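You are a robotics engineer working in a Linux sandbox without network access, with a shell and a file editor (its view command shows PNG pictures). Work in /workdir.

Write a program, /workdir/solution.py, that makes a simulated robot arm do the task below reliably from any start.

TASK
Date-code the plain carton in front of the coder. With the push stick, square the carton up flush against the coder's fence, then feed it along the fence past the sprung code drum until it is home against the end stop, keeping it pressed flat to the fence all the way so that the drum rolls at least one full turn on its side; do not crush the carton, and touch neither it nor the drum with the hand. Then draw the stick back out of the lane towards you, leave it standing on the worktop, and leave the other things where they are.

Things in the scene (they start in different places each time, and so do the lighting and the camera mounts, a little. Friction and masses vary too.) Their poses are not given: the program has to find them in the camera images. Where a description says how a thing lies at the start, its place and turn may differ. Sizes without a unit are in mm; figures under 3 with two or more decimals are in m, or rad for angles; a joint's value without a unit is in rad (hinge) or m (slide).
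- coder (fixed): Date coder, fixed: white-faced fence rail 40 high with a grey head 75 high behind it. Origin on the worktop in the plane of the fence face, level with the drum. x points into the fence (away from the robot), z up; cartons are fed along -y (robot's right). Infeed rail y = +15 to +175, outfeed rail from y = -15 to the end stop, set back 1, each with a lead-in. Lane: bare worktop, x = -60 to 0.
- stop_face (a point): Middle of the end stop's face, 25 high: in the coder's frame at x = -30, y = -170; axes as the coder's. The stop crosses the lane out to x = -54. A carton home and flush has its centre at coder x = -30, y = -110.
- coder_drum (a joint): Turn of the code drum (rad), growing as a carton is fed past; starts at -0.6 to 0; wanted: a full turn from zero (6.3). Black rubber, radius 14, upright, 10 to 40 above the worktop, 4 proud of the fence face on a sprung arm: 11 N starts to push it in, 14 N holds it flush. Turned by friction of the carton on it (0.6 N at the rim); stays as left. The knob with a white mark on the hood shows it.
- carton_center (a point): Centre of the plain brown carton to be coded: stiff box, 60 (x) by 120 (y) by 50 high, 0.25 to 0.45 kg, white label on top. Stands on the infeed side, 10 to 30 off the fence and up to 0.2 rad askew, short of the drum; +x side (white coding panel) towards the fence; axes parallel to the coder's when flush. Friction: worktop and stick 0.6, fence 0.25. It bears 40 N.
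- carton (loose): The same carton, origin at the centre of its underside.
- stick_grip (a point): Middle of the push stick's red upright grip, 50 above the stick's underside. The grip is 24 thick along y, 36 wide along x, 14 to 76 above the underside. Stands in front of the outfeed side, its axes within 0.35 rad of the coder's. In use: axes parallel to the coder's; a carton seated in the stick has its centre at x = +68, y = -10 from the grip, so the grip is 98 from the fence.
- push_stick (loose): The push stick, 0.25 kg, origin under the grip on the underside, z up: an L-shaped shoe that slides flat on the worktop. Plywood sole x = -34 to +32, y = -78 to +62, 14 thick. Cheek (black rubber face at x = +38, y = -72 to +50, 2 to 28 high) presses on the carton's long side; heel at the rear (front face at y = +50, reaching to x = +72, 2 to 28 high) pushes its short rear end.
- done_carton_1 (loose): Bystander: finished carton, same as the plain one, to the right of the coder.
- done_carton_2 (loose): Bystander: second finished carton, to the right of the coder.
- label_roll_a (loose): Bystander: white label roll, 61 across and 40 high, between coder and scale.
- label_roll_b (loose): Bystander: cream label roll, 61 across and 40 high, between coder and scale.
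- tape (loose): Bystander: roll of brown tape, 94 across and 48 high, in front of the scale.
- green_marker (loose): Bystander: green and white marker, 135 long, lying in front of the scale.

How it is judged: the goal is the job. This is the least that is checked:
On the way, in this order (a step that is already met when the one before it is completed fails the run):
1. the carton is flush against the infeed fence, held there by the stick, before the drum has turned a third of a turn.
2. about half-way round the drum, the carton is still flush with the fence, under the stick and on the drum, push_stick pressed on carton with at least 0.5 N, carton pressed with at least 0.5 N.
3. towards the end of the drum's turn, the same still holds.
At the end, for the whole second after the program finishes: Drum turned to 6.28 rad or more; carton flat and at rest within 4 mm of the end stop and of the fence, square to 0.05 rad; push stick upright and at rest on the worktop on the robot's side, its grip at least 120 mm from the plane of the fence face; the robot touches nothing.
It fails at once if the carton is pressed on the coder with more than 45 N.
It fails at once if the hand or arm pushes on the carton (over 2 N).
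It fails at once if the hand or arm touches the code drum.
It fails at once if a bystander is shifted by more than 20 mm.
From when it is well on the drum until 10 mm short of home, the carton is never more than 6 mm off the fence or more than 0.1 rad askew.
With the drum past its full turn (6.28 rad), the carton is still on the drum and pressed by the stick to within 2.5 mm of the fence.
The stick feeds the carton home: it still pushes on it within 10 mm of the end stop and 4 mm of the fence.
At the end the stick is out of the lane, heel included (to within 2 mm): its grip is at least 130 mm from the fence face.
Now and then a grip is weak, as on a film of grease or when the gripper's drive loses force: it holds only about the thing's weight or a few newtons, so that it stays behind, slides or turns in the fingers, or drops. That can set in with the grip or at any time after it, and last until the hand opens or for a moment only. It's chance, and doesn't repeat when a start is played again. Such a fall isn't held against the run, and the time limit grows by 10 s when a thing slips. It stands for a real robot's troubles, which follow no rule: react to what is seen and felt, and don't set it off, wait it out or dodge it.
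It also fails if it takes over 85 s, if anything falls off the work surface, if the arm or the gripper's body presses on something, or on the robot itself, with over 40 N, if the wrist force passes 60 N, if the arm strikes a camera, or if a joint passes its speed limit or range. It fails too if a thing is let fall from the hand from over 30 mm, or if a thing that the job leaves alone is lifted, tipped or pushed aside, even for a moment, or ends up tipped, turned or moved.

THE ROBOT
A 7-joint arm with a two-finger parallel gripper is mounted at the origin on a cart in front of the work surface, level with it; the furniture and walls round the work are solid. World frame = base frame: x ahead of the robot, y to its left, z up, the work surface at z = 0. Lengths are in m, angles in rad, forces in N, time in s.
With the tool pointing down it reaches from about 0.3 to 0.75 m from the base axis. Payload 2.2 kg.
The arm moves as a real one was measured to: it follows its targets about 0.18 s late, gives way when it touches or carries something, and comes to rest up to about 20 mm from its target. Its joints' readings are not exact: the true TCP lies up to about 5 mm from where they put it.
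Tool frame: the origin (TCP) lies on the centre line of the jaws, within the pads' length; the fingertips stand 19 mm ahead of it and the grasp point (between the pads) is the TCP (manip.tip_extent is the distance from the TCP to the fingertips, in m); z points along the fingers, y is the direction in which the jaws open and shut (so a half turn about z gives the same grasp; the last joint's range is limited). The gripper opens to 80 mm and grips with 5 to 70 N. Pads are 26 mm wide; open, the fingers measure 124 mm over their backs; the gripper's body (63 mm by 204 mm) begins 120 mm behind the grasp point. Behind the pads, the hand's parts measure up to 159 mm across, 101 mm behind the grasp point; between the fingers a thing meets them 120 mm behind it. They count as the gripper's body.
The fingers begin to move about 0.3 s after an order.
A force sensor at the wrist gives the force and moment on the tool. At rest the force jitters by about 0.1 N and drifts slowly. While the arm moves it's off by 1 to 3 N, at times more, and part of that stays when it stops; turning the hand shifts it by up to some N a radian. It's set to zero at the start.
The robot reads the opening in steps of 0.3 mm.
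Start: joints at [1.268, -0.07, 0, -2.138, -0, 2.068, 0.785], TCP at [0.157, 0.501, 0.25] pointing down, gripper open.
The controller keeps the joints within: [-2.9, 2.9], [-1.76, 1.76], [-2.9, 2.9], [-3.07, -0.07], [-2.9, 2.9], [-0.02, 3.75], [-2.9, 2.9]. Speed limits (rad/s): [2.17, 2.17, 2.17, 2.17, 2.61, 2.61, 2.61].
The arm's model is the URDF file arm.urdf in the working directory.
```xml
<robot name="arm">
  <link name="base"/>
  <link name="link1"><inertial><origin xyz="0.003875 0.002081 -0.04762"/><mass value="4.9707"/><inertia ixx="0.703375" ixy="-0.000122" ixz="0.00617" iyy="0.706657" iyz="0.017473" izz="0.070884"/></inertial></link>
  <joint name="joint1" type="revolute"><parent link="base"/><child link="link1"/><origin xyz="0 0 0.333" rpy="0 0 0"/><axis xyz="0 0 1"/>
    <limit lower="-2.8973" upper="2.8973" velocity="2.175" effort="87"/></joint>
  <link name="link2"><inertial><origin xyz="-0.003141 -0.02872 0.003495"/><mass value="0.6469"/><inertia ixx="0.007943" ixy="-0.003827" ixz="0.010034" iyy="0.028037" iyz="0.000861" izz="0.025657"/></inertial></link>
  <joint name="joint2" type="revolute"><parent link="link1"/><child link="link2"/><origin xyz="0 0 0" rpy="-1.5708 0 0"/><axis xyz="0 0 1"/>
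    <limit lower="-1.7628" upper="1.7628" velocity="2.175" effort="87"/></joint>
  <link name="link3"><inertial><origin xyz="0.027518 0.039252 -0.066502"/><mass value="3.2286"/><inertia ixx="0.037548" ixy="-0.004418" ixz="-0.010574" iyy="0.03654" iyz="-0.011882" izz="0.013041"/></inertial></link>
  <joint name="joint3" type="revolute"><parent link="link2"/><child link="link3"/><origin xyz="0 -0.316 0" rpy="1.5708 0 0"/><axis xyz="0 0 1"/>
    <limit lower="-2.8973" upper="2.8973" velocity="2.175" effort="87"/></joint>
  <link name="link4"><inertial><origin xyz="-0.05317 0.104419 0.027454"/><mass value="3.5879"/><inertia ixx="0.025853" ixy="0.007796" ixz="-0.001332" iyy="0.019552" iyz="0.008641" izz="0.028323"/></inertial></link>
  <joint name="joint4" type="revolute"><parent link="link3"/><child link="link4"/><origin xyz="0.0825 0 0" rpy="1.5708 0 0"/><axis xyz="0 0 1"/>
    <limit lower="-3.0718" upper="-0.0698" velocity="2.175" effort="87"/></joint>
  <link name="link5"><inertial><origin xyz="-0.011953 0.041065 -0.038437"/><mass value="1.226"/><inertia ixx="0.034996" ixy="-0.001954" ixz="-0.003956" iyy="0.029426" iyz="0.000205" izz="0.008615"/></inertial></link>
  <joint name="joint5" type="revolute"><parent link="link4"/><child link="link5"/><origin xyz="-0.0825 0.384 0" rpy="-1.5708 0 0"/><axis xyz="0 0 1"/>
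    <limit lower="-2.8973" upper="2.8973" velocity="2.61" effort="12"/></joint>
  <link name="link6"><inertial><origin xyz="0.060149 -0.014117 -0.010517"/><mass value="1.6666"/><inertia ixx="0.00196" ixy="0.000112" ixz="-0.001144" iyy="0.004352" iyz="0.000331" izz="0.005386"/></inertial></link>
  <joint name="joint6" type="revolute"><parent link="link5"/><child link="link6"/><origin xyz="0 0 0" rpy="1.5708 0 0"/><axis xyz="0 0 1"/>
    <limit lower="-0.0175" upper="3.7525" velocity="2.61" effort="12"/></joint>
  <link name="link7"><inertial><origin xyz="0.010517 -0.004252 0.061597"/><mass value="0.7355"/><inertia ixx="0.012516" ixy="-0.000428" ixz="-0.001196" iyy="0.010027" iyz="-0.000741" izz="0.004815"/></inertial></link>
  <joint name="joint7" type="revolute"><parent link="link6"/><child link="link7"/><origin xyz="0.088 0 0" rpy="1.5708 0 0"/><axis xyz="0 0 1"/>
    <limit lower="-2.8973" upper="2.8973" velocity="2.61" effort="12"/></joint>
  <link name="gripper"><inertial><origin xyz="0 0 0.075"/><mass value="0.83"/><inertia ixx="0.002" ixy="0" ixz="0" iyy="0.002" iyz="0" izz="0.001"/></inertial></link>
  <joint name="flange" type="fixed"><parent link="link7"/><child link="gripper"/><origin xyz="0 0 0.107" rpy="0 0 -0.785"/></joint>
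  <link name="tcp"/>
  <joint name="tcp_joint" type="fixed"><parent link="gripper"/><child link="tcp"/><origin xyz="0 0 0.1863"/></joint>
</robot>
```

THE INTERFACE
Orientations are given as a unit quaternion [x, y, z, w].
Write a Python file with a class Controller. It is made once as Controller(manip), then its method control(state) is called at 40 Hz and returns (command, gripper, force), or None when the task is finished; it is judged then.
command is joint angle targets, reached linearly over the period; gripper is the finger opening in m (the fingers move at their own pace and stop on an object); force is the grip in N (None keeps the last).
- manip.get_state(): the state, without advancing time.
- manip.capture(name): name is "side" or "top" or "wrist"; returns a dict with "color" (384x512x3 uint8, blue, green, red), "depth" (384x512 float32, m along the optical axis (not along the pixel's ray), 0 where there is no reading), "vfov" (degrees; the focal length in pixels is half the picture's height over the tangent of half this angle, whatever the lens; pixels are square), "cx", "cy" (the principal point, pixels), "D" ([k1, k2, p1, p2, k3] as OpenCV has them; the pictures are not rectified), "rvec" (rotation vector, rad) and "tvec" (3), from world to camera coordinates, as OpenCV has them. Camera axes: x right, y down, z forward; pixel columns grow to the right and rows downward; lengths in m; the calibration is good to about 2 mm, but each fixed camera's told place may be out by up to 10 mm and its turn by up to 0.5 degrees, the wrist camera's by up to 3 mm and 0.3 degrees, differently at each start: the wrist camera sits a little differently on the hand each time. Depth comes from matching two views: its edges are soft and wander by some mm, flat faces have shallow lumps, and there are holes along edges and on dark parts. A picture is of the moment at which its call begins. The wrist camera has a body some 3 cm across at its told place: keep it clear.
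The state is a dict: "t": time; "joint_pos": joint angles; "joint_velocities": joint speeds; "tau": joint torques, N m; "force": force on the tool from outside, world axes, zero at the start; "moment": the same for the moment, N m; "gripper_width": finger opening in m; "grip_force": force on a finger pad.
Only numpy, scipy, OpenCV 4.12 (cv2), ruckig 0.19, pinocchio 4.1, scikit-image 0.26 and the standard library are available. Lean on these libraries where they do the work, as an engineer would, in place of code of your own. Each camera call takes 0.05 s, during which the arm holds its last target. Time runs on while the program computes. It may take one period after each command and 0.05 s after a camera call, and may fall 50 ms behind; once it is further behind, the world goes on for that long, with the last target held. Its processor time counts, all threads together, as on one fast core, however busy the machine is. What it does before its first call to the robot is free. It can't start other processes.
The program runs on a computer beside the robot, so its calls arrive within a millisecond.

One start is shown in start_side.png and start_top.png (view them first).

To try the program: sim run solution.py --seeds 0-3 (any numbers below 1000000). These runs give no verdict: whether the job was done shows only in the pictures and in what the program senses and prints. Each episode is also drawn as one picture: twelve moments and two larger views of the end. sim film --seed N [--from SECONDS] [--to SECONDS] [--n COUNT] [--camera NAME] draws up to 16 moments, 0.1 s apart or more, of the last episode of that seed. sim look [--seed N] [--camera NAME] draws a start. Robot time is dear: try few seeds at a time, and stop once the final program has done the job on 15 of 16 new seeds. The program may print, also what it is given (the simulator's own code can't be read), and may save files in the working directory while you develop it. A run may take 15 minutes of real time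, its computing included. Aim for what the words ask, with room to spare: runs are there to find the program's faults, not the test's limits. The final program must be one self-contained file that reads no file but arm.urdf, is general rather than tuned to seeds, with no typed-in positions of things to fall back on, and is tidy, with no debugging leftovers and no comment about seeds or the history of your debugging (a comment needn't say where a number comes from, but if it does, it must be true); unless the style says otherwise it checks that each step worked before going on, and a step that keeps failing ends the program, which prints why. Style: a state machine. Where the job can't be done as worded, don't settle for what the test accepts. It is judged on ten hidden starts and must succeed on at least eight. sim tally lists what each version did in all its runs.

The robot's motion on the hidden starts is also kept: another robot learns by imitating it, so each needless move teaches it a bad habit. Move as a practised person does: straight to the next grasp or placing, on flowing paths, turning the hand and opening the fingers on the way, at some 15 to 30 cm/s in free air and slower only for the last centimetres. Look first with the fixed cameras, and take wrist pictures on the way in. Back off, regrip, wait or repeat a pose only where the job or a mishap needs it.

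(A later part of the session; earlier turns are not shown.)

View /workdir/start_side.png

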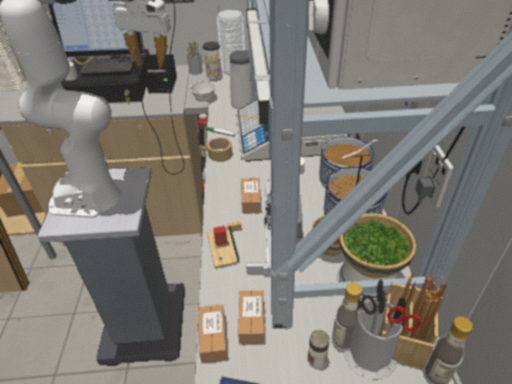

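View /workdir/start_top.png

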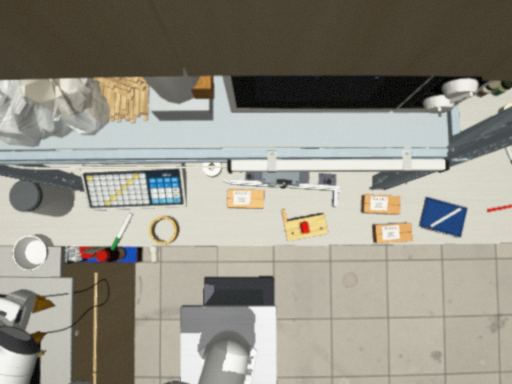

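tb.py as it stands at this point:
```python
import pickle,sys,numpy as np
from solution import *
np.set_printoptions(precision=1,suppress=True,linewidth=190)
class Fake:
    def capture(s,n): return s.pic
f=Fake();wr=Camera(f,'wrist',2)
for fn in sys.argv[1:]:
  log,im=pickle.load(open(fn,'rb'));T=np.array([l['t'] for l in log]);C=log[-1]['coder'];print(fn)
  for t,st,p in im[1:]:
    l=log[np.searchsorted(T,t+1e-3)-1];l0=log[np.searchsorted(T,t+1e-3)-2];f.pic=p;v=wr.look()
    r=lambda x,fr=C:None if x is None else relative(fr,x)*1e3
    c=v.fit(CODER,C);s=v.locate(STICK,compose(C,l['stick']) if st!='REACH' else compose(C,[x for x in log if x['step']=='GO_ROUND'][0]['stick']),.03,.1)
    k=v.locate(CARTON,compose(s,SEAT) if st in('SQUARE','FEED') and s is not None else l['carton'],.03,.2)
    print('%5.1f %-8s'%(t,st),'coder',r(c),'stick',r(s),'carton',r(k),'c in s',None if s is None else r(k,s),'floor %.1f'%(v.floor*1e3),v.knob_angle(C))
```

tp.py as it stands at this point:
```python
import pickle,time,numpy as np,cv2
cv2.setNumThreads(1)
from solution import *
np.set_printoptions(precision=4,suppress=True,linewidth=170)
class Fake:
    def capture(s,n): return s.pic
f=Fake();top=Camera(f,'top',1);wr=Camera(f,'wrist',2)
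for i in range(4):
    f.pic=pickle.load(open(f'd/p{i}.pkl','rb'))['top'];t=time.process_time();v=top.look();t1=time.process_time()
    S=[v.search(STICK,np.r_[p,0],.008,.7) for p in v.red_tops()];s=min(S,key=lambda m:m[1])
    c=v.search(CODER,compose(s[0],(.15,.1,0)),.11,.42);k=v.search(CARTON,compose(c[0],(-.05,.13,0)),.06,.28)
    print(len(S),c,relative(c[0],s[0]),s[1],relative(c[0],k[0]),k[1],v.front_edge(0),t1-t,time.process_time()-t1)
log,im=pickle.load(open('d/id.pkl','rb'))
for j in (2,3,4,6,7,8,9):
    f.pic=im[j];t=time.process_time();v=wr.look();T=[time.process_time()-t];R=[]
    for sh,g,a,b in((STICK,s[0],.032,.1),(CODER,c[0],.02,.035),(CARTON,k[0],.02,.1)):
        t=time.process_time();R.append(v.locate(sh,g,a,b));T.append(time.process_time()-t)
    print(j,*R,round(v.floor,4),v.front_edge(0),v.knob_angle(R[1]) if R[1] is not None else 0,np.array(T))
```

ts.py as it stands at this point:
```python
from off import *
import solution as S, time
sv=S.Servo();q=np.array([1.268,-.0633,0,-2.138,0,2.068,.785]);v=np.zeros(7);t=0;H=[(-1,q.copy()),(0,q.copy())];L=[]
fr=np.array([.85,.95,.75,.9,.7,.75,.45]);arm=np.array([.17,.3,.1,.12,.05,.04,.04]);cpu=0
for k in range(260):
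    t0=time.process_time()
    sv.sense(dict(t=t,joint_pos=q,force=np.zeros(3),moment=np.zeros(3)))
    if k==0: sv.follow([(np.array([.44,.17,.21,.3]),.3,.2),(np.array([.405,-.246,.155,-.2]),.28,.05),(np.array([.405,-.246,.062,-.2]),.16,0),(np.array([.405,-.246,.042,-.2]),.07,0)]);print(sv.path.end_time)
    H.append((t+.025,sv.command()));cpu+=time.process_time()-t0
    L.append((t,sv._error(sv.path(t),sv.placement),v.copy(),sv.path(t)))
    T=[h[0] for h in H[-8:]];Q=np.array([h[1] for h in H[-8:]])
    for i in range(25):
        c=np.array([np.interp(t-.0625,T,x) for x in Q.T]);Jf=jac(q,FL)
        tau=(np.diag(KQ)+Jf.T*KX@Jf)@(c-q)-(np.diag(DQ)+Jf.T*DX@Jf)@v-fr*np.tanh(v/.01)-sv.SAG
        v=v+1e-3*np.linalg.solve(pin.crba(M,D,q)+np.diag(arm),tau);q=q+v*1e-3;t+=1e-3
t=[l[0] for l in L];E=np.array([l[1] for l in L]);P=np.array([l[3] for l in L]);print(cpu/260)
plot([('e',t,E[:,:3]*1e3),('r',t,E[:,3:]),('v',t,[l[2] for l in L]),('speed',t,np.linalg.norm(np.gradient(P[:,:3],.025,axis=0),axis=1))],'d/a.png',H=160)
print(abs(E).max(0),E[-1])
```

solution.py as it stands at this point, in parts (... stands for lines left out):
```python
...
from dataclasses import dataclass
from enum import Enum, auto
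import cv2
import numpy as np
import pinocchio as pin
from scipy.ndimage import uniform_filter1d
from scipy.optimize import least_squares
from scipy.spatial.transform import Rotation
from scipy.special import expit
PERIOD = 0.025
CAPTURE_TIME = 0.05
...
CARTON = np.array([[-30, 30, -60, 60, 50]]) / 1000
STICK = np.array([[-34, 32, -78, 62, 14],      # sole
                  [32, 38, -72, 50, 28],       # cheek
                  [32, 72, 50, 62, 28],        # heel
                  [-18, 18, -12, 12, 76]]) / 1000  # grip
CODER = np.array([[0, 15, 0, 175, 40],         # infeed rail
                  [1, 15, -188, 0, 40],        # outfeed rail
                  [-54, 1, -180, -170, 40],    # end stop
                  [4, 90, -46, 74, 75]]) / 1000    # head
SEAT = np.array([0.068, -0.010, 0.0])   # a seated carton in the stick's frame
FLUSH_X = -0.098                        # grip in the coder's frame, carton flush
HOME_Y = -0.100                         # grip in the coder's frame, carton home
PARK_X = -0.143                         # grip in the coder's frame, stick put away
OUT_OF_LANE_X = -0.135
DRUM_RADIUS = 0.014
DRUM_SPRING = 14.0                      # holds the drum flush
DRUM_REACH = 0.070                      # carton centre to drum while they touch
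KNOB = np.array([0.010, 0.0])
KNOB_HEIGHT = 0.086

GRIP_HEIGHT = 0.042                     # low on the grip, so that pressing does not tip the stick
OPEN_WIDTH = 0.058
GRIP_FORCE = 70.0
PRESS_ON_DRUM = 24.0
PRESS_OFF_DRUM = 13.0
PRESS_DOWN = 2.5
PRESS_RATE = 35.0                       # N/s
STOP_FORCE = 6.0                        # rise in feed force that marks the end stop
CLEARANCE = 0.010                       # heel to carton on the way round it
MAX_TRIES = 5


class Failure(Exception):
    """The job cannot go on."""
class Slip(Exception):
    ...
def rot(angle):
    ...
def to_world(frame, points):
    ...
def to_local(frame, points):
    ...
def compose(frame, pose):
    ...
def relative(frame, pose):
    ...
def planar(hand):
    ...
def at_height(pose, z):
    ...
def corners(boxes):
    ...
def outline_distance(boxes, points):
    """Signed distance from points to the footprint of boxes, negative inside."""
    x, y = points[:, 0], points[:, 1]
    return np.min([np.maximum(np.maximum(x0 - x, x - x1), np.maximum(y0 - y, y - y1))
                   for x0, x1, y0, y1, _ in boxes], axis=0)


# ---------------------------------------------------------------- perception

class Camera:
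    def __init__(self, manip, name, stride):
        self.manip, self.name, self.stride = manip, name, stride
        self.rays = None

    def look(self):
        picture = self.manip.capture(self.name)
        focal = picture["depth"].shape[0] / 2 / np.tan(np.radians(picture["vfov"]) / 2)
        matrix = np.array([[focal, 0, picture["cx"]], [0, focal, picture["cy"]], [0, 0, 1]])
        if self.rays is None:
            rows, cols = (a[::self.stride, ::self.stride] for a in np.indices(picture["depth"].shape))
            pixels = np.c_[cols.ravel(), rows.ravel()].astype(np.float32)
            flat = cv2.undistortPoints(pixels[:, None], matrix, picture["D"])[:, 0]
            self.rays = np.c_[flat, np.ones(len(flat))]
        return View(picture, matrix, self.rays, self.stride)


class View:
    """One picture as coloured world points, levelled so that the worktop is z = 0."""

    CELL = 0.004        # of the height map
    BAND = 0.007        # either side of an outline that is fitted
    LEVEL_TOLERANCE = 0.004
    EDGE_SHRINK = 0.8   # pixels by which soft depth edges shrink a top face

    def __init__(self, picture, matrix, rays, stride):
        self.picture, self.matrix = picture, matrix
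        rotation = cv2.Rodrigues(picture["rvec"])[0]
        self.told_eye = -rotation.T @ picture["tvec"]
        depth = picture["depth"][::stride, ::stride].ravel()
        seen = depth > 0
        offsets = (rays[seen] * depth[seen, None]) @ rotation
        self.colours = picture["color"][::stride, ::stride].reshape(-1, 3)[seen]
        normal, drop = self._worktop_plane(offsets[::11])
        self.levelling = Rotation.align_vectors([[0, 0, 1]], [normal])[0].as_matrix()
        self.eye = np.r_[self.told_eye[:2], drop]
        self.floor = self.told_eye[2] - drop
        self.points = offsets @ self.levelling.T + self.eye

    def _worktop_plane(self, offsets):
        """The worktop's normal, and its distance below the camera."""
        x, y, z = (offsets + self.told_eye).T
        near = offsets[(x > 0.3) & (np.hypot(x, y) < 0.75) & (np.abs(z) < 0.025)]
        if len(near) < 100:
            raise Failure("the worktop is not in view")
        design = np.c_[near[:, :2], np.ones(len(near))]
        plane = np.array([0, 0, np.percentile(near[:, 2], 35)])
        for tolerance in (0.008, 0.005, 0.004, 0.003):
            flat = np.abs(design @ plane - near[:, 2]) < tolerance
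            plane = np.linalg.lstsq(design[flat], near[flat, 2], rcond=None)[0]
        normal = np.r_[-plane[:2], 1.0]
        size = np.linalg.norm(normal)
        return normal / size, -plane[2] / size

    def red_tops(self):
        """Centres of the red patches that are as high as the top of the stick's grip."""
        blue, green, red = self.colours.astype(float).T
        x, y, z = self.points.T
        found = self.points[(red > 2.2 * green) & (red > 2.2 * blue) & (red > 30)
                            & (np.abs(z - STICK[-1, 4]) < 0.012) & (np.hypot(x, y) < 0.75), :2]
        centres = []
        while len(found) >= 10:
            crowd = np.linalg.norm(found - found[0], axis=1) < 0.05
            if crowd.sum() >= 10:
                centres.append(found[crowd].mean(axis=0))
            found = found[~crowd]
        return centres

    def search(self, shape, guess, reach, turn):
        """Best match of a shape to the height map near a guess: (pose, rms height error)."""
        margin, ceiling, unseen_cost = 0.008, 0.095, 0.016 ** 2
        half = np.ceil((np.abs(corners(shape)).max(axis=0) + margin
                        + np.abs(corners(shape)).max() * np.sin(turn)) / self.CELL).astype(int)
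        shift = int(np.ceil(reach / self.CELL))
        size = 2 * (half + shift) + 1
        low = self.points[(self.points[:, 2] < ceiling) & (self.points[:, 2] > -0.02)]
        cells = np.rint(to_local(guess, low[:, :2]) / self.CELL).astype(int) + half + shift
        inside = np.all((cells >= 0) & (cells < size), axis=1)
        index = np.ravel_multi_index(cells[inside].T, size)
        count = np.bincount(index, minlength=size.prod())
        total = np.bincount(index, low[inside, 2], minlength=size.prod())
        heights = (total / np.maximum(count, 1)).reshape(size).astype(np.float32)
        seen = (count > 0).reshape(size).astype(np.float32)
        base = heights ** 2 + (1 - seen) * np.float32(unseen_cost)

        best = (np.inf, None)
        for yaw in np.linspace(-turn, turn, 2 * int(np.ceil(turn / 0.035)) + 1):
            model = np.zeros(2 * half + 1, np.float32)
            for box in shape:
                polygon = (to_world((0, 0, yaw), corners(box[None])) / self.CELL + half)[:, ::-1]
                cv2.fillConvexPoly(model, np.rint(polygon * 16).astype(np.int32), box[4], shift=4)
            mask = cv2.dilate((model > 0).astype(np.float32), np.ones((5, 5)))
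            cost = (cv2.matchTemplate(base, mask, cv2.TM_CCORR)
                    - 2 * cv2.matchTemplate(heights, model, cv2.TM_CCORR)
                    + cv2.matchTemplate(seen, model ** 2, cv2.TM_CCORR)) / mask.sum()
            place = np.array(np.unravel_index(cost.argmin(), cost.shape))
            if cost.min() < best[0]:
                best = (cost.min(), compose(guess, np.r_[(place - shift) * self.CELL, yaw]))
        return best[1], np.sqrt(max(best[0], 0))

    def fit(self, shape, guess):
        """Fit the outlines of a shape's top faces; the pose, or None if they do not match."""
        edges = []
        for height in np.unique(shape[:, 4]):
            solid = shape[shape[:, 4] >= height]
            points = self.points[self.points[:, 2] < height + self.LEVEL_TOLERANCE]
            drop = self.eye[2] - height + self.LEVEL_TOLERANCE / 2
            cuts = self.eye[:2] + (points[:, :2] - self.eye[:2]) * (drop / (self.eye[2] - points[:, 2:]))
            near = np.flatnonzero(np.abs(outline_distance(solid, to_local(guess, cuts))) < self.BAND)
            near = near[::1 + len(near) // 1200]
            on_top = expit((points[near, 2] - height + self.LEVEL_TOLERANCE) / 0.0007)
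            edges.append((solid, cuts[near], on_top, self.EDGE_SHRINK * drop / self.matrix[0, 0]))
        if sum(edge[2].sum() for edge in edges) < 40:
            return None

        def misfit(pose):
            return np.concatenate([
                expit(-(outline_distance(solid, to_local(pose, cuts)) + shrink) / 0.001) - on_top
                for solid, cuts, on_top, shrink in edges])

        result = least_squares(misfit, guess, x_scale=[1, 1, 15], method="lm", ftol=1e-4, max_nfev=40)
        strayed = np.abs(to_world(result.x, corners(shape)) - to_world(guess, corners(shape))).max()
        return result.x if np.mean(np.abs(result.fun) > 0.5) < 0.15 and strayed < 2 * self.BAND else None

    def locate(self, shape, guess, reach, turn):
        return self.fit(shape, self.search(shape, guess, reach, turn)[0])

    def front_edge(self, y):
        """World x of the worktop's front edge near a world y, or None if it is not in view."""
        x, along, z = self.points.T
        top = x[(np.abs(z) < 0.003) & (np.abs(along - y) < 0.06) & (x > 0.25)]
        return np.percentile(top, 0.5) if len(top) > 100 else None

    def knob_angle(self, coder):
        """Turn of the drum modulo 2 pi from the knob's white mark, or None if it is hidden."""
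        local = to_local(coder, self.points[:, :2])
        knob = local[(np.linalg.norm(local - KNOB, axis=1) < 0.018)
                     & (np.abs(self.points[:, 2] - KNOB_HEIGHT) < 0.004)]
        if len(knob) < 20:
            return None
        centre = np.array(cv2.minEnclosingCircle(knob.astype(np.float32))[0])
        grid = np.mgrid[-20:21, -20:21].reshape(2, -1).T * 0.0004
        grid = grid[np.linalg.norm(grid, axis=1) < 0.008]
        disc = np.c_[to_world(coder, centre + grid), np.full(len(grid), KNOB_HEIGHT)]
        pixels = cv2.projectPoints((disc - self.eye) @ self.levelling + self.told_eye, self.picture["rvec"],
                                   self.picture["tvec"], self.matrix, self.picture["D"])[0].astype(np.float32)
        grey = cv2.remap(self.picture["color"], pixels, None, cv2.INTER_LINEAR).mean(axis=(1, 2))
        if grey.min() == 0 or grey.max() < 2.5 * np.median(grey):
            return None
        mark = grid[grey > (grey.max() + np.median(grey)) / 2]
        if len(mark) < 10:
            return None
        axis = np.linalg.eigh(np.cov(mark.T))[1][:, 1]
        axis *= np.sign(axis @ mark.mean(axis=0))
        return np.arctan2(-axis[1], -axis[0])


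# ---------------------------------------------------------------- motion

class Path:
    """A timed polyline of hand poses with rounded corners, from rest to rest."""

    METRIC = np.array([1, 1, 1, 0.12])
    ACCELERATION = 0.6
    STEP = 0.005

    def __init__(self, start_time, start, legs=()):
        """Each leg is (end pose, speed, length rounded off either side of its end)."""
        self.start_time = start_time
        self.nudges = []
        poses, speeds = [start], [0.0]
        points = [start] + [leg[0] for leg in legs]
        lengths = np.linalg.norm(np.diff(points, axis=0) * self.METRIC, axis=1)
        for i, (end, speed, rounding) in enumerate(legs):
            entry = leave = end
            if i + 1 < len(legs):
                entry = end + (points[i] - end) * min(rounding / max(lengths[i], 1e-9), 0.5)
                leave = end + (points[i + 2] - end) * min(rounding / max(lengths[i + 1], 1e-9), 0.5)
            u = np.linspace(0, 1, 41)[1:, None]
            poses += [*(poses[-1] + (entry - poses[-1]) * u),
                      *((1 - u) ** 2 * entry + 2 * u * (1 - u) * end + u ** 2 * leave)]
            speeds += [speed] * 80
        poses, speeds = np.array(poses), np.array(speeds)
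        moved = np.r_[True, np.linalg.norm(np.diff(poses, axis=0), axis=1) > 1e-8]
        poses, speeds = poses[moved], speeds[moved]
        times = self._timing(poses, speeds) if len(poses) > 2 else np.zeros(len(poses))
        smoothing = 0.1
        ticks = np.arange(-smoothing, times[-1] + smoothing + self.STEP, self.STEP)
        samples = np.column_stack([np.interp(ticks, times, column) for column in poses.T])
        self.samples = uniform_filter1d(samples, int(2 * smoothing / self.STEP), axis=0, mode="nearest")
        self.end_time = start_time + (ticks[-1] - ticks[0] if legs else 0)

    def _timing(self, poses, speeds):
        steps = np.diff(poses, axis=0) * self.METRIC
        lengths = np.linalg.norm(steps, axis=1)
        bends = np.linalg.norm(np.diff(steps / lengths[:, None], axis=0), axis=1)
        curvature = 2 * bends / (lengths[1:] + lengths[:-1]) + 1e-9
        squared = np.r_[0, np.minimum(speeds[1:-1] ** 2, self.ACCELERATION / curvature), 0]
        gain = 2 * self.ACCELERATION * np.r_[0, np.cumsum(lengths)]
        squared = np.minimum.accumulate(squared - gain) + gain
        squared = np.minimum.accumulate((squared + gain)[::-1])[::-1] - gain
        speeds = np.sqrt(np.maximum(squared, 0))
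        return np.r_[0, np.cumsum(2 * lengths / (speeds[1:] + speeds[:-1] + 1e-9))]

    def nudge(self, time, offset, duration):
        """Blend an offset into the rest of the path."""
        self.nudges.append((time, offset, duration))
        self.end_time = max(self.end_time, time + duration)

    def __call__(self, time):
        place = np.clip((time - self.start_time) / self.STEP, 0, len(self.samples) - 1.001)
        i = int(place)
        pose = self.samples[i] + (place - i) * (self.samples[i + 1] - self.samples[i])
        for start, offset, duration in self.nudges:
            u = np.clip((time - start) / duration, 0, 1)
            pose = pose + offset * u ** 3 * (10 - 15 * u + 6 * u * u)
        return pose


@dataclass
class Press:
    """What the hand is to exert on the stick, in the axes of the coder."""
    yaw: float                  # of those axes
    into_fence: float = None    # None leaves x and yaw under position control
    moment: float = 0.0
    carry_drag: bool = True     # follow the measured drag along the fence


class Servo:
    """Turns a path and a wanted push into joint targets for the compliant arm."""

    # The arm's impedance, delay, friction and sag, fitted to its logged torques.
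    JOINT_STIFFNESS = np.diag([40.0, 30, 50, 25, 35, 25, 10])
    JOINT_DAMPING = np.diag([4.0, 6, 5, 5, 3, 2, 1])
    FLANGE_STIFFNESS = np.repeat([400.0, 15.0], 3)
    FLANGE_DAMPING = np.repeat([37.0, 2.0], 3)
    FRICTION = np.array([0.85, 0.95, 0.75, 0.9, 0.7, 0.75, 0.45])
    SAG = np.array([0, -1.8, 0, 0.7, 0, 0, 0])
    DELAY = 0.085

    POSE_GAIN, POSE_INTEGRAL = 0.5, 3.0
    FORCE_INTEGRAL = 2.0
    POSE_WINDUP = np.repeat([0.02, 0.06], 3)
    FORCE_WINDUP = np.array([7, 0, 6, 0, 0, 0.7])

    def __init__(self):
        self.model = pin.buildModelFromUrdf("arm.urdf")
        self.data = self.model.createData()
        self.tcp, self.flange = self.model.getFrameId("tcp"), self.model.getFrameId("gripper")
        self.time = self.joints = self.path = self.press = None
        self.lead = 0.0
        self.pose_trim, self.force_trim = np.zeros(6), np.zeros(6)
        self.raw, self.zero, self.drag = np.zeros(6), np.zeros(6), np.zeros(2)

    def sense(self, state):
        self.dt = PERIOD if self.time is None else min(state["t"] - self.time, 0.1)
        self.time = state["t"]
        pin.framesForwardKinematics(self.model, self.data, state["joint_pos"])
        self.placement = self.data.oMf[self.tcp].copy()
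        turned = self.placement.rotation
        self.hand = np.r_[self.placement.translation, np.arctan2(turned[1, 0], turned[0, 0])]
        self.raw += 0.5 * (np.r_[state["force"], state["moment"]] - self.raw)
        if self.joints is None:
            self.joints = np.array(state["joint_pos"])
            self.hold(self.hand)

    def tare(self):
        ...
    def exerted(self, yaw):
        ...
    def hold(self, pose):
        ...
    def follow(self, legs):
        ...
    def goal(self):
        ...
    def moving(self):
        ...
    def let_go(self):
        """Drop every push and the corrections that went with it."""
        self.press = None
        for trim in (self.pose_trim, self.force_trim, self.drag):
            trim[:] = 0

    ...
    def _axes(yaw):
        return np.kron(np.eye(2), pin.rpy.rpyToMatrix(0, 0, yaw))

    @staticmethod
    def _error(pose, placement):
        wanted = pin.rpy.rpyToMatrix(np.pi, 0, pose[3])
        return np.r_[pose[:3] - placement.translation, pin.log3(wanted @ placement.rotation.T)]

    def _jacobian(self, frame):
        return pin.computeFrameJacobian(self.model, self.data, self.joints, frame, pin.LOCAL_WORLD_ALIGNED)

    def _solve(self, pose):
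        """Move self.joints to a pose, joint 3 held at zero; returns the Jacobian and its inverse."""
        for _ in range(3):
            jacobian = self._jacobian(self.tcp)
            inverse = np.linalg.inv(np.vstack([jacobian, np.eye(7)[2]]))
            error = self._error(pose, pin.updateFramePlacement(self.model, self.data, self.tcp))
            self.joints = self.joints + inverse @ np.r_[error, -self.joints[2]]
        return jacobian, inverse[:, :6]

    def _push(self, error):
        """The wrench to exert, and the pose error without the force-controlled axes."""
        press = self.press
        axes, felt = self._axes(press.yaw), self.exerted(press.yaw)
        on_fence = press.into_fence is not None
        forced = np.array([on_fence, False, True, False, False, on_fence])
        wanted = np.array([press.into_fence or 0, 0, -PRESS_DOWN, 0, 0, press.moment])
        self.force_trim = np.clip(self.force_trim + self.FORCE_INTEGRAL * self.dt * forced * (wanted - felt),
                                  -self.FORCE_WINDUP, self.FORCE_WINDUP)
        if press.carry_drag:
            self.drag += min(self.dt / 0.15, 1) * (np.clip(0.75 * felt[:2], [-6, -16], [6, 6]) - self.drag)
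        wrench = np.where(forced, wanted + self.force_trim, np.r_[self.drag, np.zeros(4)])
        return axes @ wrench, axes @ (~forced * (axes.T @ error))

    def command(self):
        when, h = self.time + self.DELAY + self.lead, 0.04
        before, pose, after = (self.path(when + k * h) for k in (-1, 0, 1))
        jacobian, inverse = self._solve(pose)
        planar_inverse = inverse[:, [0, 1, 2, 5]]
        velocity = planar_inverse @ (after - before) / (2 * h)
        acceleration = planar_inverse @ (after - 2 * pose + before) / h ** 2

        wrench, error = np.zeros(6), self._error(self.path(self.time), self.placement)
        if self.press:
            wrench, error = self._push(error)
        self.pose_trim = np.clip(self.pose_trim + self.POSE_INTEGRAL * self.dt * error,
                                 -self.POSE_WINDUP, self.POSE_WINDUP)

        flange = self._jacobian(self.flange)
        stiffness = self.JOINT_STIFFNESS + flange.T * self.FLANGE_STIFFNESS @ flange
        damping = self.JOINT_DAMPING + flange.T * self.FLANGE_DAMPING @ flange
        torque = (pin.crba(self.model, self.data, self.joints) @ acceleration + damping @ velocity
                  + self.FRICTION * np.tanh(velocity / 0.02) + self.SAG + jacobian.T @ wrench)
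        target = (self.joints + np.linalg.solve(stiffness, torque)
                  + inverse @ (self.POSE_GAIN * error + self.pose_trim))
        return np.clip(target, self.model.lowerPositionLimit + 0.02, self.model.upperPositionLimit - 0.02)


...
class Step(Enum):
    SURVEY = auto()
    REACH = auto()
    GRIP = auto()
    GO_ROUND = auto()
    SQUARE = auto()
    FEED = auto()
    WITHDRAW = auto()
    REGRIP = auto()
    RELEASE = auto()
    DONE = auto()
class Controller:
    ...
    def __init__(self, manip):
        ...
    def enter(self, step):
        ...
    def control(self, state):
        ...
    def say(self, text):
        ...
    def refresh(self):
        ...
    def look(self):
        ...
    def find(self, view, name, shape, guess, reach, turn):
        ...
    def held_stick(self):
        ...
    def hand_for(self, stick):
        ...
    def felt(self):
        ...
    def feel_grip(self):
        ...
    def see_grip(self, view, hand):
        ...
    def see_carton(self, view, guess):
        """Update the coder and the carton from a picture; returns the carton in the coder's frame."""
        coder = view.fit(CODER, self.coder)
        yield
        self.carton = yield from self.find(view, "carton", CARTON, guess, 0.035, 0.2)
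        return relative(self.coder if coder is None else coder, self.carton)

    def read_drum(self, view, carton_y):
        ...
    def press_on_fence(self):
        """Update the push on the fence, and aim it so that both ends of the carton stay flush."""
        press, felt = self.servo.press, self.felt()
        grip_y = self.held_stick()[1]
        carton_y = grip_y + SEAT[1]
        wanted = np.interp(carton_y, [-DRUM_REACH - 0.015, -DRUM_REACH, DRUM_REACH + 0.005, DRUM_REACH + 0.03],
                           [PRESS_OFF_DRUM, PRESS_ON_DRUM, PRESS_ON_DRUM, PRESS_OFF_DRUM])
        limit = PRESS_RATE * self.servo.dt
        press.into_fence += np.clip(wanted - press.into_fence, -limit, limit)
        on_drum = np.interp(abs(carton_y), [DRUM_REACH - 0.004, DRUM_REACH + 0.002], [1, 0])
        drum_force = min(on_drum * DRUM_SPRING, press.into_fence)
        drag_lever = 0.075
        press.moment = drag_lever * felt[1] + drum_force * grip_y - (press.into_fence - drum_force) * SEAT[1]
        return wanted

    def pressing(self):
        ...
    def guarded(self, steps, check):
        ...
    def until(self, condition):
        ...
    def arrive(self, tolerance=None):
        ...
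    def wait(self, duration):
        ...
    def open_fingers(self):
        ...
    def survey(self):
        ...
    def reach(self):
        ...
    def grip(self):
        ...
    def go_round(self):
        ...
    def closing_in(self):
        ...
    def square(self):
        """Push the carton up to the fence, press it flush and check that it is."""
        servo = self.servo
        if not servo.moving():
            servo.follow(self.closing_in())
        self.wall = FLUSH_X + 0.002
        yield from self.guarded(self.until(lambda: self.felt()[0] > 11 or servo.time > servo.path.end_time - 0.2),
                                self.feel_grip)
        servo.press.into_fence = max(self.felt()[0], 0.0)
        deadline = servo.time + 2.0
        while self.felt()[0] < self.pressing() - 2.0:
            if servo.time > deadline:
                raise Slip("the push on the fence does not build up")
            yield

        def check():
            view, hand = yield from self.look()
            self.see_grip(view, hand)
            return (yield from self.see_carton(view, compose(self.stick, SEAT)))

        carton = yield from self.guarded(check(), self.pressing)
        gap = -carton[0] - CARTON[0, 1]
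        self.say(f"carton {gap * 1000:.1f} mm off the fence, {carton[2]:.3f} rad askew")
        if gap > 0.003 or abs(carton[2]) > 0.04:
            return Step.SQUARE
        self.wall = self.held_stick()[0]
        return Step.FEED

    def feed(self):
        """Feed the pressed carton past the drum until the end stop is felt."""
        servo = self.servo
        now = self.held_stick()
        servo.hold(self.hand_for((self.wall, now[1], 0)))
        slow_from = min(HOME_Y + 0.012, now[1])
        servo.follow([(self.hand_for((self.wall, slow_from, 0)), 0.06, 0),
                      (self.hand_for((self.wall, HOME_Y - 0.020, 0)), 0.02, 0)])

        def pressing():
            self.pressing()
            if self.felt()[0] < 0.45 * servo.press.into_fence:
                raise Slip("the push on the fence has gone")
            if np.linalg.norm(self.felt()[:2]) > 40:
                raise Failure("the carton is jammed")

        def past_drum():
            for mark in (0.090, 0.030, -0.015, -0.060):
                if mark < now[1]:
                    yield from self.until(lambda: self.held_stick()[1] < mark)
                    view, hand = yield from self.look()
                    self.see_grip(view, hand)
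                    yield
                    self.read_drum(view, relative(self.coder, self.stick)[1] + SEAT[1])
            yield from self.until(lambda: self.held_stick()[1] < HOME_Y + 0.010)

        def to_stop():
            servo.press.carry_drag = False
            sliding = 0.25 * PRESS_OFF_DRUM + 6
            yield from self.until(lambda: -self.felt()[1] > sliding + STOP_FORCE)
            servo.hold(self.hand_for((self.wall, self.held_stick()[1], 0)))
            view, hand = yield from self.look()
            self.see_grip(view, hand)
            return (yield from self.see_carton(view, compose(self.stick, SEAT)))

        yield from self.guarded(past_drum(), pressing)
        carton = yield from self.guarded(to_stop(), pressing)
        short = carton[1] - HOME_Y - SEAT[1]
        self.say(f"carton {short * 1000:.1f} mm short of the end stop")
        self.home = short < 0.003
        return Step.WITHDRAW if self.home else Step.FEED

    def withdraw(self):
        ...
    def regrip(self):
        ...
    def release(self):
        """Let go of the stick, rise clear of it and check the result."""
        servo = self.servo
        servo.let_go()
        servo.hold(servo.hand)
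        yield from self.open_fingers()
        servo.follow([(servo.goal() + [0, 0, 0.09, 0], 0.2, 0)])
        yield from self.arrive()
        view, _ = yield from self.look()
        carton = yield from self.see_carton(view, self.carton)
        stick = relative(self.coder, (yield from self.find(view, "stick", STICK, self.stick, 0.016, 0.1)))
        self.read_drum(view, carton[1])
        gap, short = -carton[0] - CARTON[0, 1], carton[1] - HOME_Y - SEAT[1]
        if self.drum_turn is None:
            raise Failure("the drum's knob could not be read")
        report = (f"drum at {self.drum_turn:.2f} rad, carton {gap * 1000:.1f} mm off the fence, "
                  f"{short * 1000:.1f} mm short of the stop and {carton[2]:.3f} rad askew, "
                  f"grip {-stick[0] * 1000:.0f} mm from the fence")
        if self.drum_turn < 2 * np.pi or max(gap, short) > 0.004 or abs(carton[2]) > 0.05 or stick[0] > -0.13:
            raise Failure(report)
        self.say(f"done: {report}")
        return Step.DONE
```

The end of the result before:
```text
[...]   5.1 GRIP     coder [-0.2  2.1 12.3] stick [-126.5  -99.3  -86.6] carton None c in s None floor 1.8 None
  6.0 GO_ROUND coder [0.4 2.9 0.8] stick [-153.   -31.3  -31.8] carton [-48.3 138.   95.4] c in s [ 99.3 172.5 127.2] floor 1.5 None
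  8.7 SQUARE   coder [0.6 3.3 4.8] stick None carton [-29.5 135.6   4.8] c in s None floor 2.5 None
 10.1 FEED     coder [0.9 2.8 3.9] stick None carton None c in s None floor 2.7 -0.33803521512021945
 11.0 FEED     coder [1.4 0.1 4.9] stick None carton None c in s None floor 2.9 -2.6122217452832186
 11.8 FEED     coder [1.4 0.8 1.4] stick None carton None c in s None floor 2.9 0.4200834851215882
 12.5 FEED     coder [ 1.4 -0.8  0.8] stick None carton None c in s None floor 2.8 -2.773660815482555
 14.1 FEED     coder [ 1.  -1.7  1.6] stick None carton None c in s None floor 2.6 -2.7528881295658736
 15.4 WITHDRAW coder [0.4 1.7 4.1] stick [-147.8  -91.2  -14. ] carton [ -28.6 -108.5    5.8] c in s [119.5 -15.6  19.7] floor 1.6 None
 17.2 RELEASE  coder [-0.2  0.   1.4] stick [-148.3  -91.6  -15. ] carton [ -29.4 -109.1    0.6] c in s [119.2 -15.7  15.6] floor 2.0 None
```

```bash
cd /workdir; python3 - <<'E'
s=open('solution.py').read()
def rep(a,b):
    global s
    assert s.count(a)==1,(s.count(a),a)
    s=s.replace(a,b)
rep("""        margin, ceiling, unseen_cost = 0.008, 0.095, 0.016 ** 2
""","""        margin, unseen_cost = 0.008, 0.016 ** 2
""")
rep("""        low = self.points[(self.points[:, 2] < ceiling) & (self.points[:, 2] > -0.02)]
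""","""        # Points at none of the shape's heights belong to other things, which may hide part of it.
        levels = np.unique(np.r_[0, shape[:, 4]])
        low = self.points[np.any([np.abs(self.points[:, 2] - level) < 0.009 for level in levels], axis=0)]
""")
rep("GRIP_HEIGHT = 0.042 ","GRIP_HEIGHT = 0.040 ")
rep("""    carry_drag: bool = True     # follow the measured drag along the fence
""","""    drag: float = STICK_DRAG    # sliding friction expected along the path
""")
rep("""STOP_FORCE = 6.0   ""","""STICK_DRAG = 2.5                        # sliding friction of the stick alone
CARTON_DRAG = 1.5
FENCE_FRICTION = 0.2                    # less than the rail's, as the drum bears its share rolling
STOP_FORCE = 5.0   """)
rep("POSE_GAIN, POSE_INTEGRAL = 0.5, 3.0","POSE_GAIN, POSE_INTEGRAL, POSE_DAMPING = 0.3, 2.0, 0.06")
rep("""        self.raw, self.zero, self.drag = np.zeros(6), np.zeros(6), np.zeros(2)
""","""        self.raw, self.zero = np.zeros(6), np.zeros(6)
""")
rep("""        pin.framesForwardKinematics(self.model, self.data, state["joint_pos"])
        self.placement = self.data.oMf[self.tcp].copy()
""","""        self.twist = self._jacobian(self.tcp, state["joint_pos"]) @ state["joint_velocities"]
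        self.placement = pin.updateFramePlacement(self.model, self.data, self.tcp).copy()
""")
rep("""    def _jacobian(self, frame):
        return pin.computeFrameJacobian(self.model, self.data, self.joints, frame,""","""    def _jacobian(self, frame, joints):
        return pin.computeFrameJacobian(self.model, self.data, joints, frame,""")
rep("jacobian = self._jacobian(self.tcp)","jacobian = self._jacobian(self.tcp, self.joints)")
rep("self._jacobian(self.flange)","self._jacobian(self.flange, self.joints)")
rep("""        for trim in (self.pose_trim, self.force_trim, self.drag):
            trim[:] = 0
""","""        self.pose_trim, self.force_trim = np.zeros(6), np.zeros(6)
""")
rep("""        if press.carry_drag:
            self.drag += min(self.dt / 0.15, 1) * (np.clip(0.75 * felt[:2], [-6, -16], [6, 6]) - self.drag)
        wrench = np.where(forced, wanted + self.force_trim, np.r_[self.drag, np.zeros(4)])
        return axes @ wrench, axes @ (~forced * (axes.T @ error))
""","""        drag = press.drag * np.r_[sliding / np.hypot(np.linalg.norm(sliding), 0.008), np.zeros(4)]
        return axes @ (forced * (wanted + self.force_trim)) + drag, axes @ (~forced * (axes.T @ error))
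""")
rep("def _push(self, error):","def _push(self, error, sliding):")
rep("wrench, error = self._push(error)","wrench, error = self._push(error, (after - before)[:2] / (2 * h))")
rep("""        self.pose_trim = np.clip(""","""        lag = -self.twist
        lag[[0, 1, 2, 5]] += (self.path(self.time + h) - self.path(self.time - h)) / (2 * h)
        self.pose_trim = np.clip(""")
rep("self.POSE_GAIN * error + self.pose_trim","self.POSE_GAIN * error + self.POSE_DAMPING * lag + self.pose_trim")
rep("""        on_drum = np.interp""","""        press.drag = STICK_DRAG + CARTON_DRAG + FENCE_FRICTION * press.into_fence
        on_drum = np.interp""")
rep("""            servo.press.carry_drag = False
            sliding = 0.25 * PRESS_OFF_DRUM + 6
            yield from self.until(lambda: -self.felt()[1] > sliding + STOP_FORCE)
""","""            yield from self.until(lambda: -self.felt()[1] > servo.press.drag + STOP_FORCE
                                  and abs(servo.twist[1]) < 0.005)
""")
rep('''        """Update the coder and the carton from a picture; returns the carton in the coder's frame."""
        coder = view.fit(CODER, self.coder)
        yield
        self.carton = yield from self.find(view, "carton", CARTON, guess, 0.035, 0.2)
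        return relative(self.coder if coder is None else coder, self.carton)
''','''        """Find the carton in a picture; returns its gaps to the fence and to the end stop, and its skew."""
        fence = view.fit(CODER, self.coder)
        yield
        self.carton = yield from self.find(view, "carton", CARTON, guess, 0.035, 0.2)
        across, _, skew = relative(self.coder if fence is None else fence, self.carton)
        along = relative(self.coder, self.carton)[1]
        return -across - CARTON[0, 1], along - HOME_Y - SEAT[1], skew
''')
rep("""        carton = yield from self.guarded(check(), self.pressing)
        gap = -carton[0] - CARTON[0, 1]
        self.say(f"carton {gap * 1000:.1f} mm off the fence, {carton[2]:.3f} rad askew")
        if gap > 0.003 or abs(carton[2]) > 0.04:""","""        gap, _, skew = yield from self.guarded(check(), self.pressing)
        self.say(f"carton {gap * 1000:.1f} mm off the fence, {skew:.3f} rad askew")
        if gap > 0.003 or abs(skew) > 0.04:""")
rep("""        carton = yield from self.guarded(to_stop(), pressing)
        short = carton[1] - HOME_Y - SEAT[1]
""","""        _, short, _ = yield from self.guarded(to_stop(), pressing)
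""")
rep("self.home = short < 0.003","self.home = short < 0.004")
rep("""        carton = yield from self.see_carton(view, self.carton)
""","""        gap, short, skew = yield from self.see_carton(view, self.carton)
""")
rep("""        self.read_drum(view, carton[1])
        gap, short = -carton[0] - CARTON[0, 1], carton[1] - HOME_Y - SEAT[1]
""","""        self.read_drum(view, relative(self.coder, self.carton)[1])
""")
s=s.replace("{carton[2]:.3f} rad askew, ","{skew:.3f} rad askew, ").replace("abs(carton[2]) > 0.05","abs(skew) > 0.05")
open('solution.py','w').write(s)
E
python3 tb.py d/r_5433_1634.pkl; OMP_NUM_THREADS=1 OPENBLAS_NUM_THREADS=1 python3 tp.py | head -7; sed -i 's/joint_pos=q,/joint_pos=q,joint_velocities=v,/' ts.py; python3 ts.py
```

```text
d/r_5433_1634.pkl
  3.0 REACH    coder [-0.1  0.  -0.4] stick [-127.3  -97.7  -82.8] carton [-48.  138.8  94.6] c in s [ 59.5 242.2 177.4] floor 2.1 -0.3420228873554313
  3.7 REACH    coder [ 0.2 -0.2  1.3] stick [-127.4  -98.8  -90.2] carton [-47.7 136.7  94.7] c in s [ 58.1 241.7 184.9] floor 2.0 -0.32202749555293775
  5.1 GRIP     coder [-0.2  2.1 12.3] stick [-126.5  -99.3  -86.7] carton None c in s None floor 1.8 None
  6.0 GO_ROUND coder [0.4 2.9 0.8] stick [-153.   -31.3  -31.8] carton [-48.3 138.   95.4] c in s [ 99.3 172.5 127.2] floor 1.5 None
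  8.7 SQUARE   coder [0.6 3.3 4.8] stick [-97.2 145.5  -2.8] carton [-29.4 135.5   3.2] c in s [67.8 -9.8  6. ] floor 2.5 None
 10.1 FEED     coder [0.9 2.8 3.9] stick [-96.3  87.9  -9.8] carton [-29.   78.   -1.3] c in s [67.4 -9.3  8.5] floor 2.7 -0.33803521512021945
 11.0 FEED     coder [1.4 0.1 4.9] stick [-96.   27.3   5.3] carton [-28.7  17.4   0.4] c in s [ 67.3 -10.2  -4.9] floor 2.9 -2.6122217452832186
 11.8 FEED     coder [1.4 0.8 1.4] stick [-95.9 -16.7  14.5] carton [-28.7 -25.7  11.1] c in s [67.1 -9.9 -3.4] floor 2.9 0.4200834851215882
 12.5 FEED     coder [ 1.4 -0.8  0.8] stick [-95.1 -62.6  11.2] carton [-28.  -71.7  10.7] c in s [67.  -9.8 -0.5] floor 2.8 -2.773660815482555
 14.1 FEED     coder [ 1.  -1.7  1.6] stick [-94.9 -98.8  -0.5] carton [ -27.9 -108.5    0.7] c in s [67.  -9.6  1.2] floor 2.6 -2.7528881295658736
 15.4 WITHDRAW coder [0.4 1.7 4.1] stick [-147.8  -91.2  -14. ] carton [ -28.6 -108.5    5.8] c in s [119.5 -15.6  19.7] floor 1.6 None
 17.2 RELEASE  coder [-0.2  0.   1.4] stick [-148.3  -91.6  -15.2] carton [ -29.4 -109.     0.4] c in s [119.2 -15.6  15.6] floor 2.0 None
1 (array([ 0.5512, -0.1872,  0.035 ]), np.float32(0.014587883)) [-0.138 -0.112  0.   ] 0.009560884 [-0.054  0.13  -0.175] 0.00915708 0.367635258697041 0.03808561399999999 0.1734038
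1 (array([ 0.5229, -0.1719,  0.105 ]), np.float32(0.0143637)) [-0.1368 -0.1344 -0.105 ] 0.009200515 [-0.058  0.126  0.   ] 0.009244666 0.3458707125510528 0.01623091600000004 0.15411093900000006
1 (array([ 0.5494, -0.139 , -0.105 ]), np.float32(0.01430492)) [-0.1352 -0.1474 -0.035 ] 0.010116901 [-0.054  0.138 -0.21 ] 0.009614588 0.3591033385744096 0.010072504000000038 0.15946839199999996
1 (array([ 0.5607, -0.1627, -0.14  ]), np.float32(0.013777845)) [-0.13  -0.104  0.   ] 0.009361272 [-0.05   0.142  0.14 ] 0.009802017 0.3747439889579096 0.01110275500000002 0.15435339700000006
2 [ 0.4048 -0.2459 -0.211 ] [ 0.5429 -0.1641 -0.1197] [ 0.5119 -0.021  -0.0268] 0.002 0.35313353990773466 -0.38096244402580276 [0.0096 0.0189 0.0129 0.0096]
3 [ 0.4053 -0.2467 -0.2016] [ 0.5434 -0.1647 -0.1186] [ 0.5121 -0.022  -0.0223] 0.002 0.35291224946018696 -0.37072445397860965 [0.0035 0.0186 0.0121 0.0096]
4 [ 0.4055 -0.2468 -0.2019] [ 0.5436 -0.1632 -0.1178] [ 0.5116 -0.0219 -0.0092] 0.0018 0.35370386743388826 None [0.0033 0.0188 0.0128 0.0095]
4.395000000000004
0.00018560230384615133
[0.001 0.001 0.001 0.008 0.002 0.002] [ 0. -0. -0. -0.  0. -0.]
```

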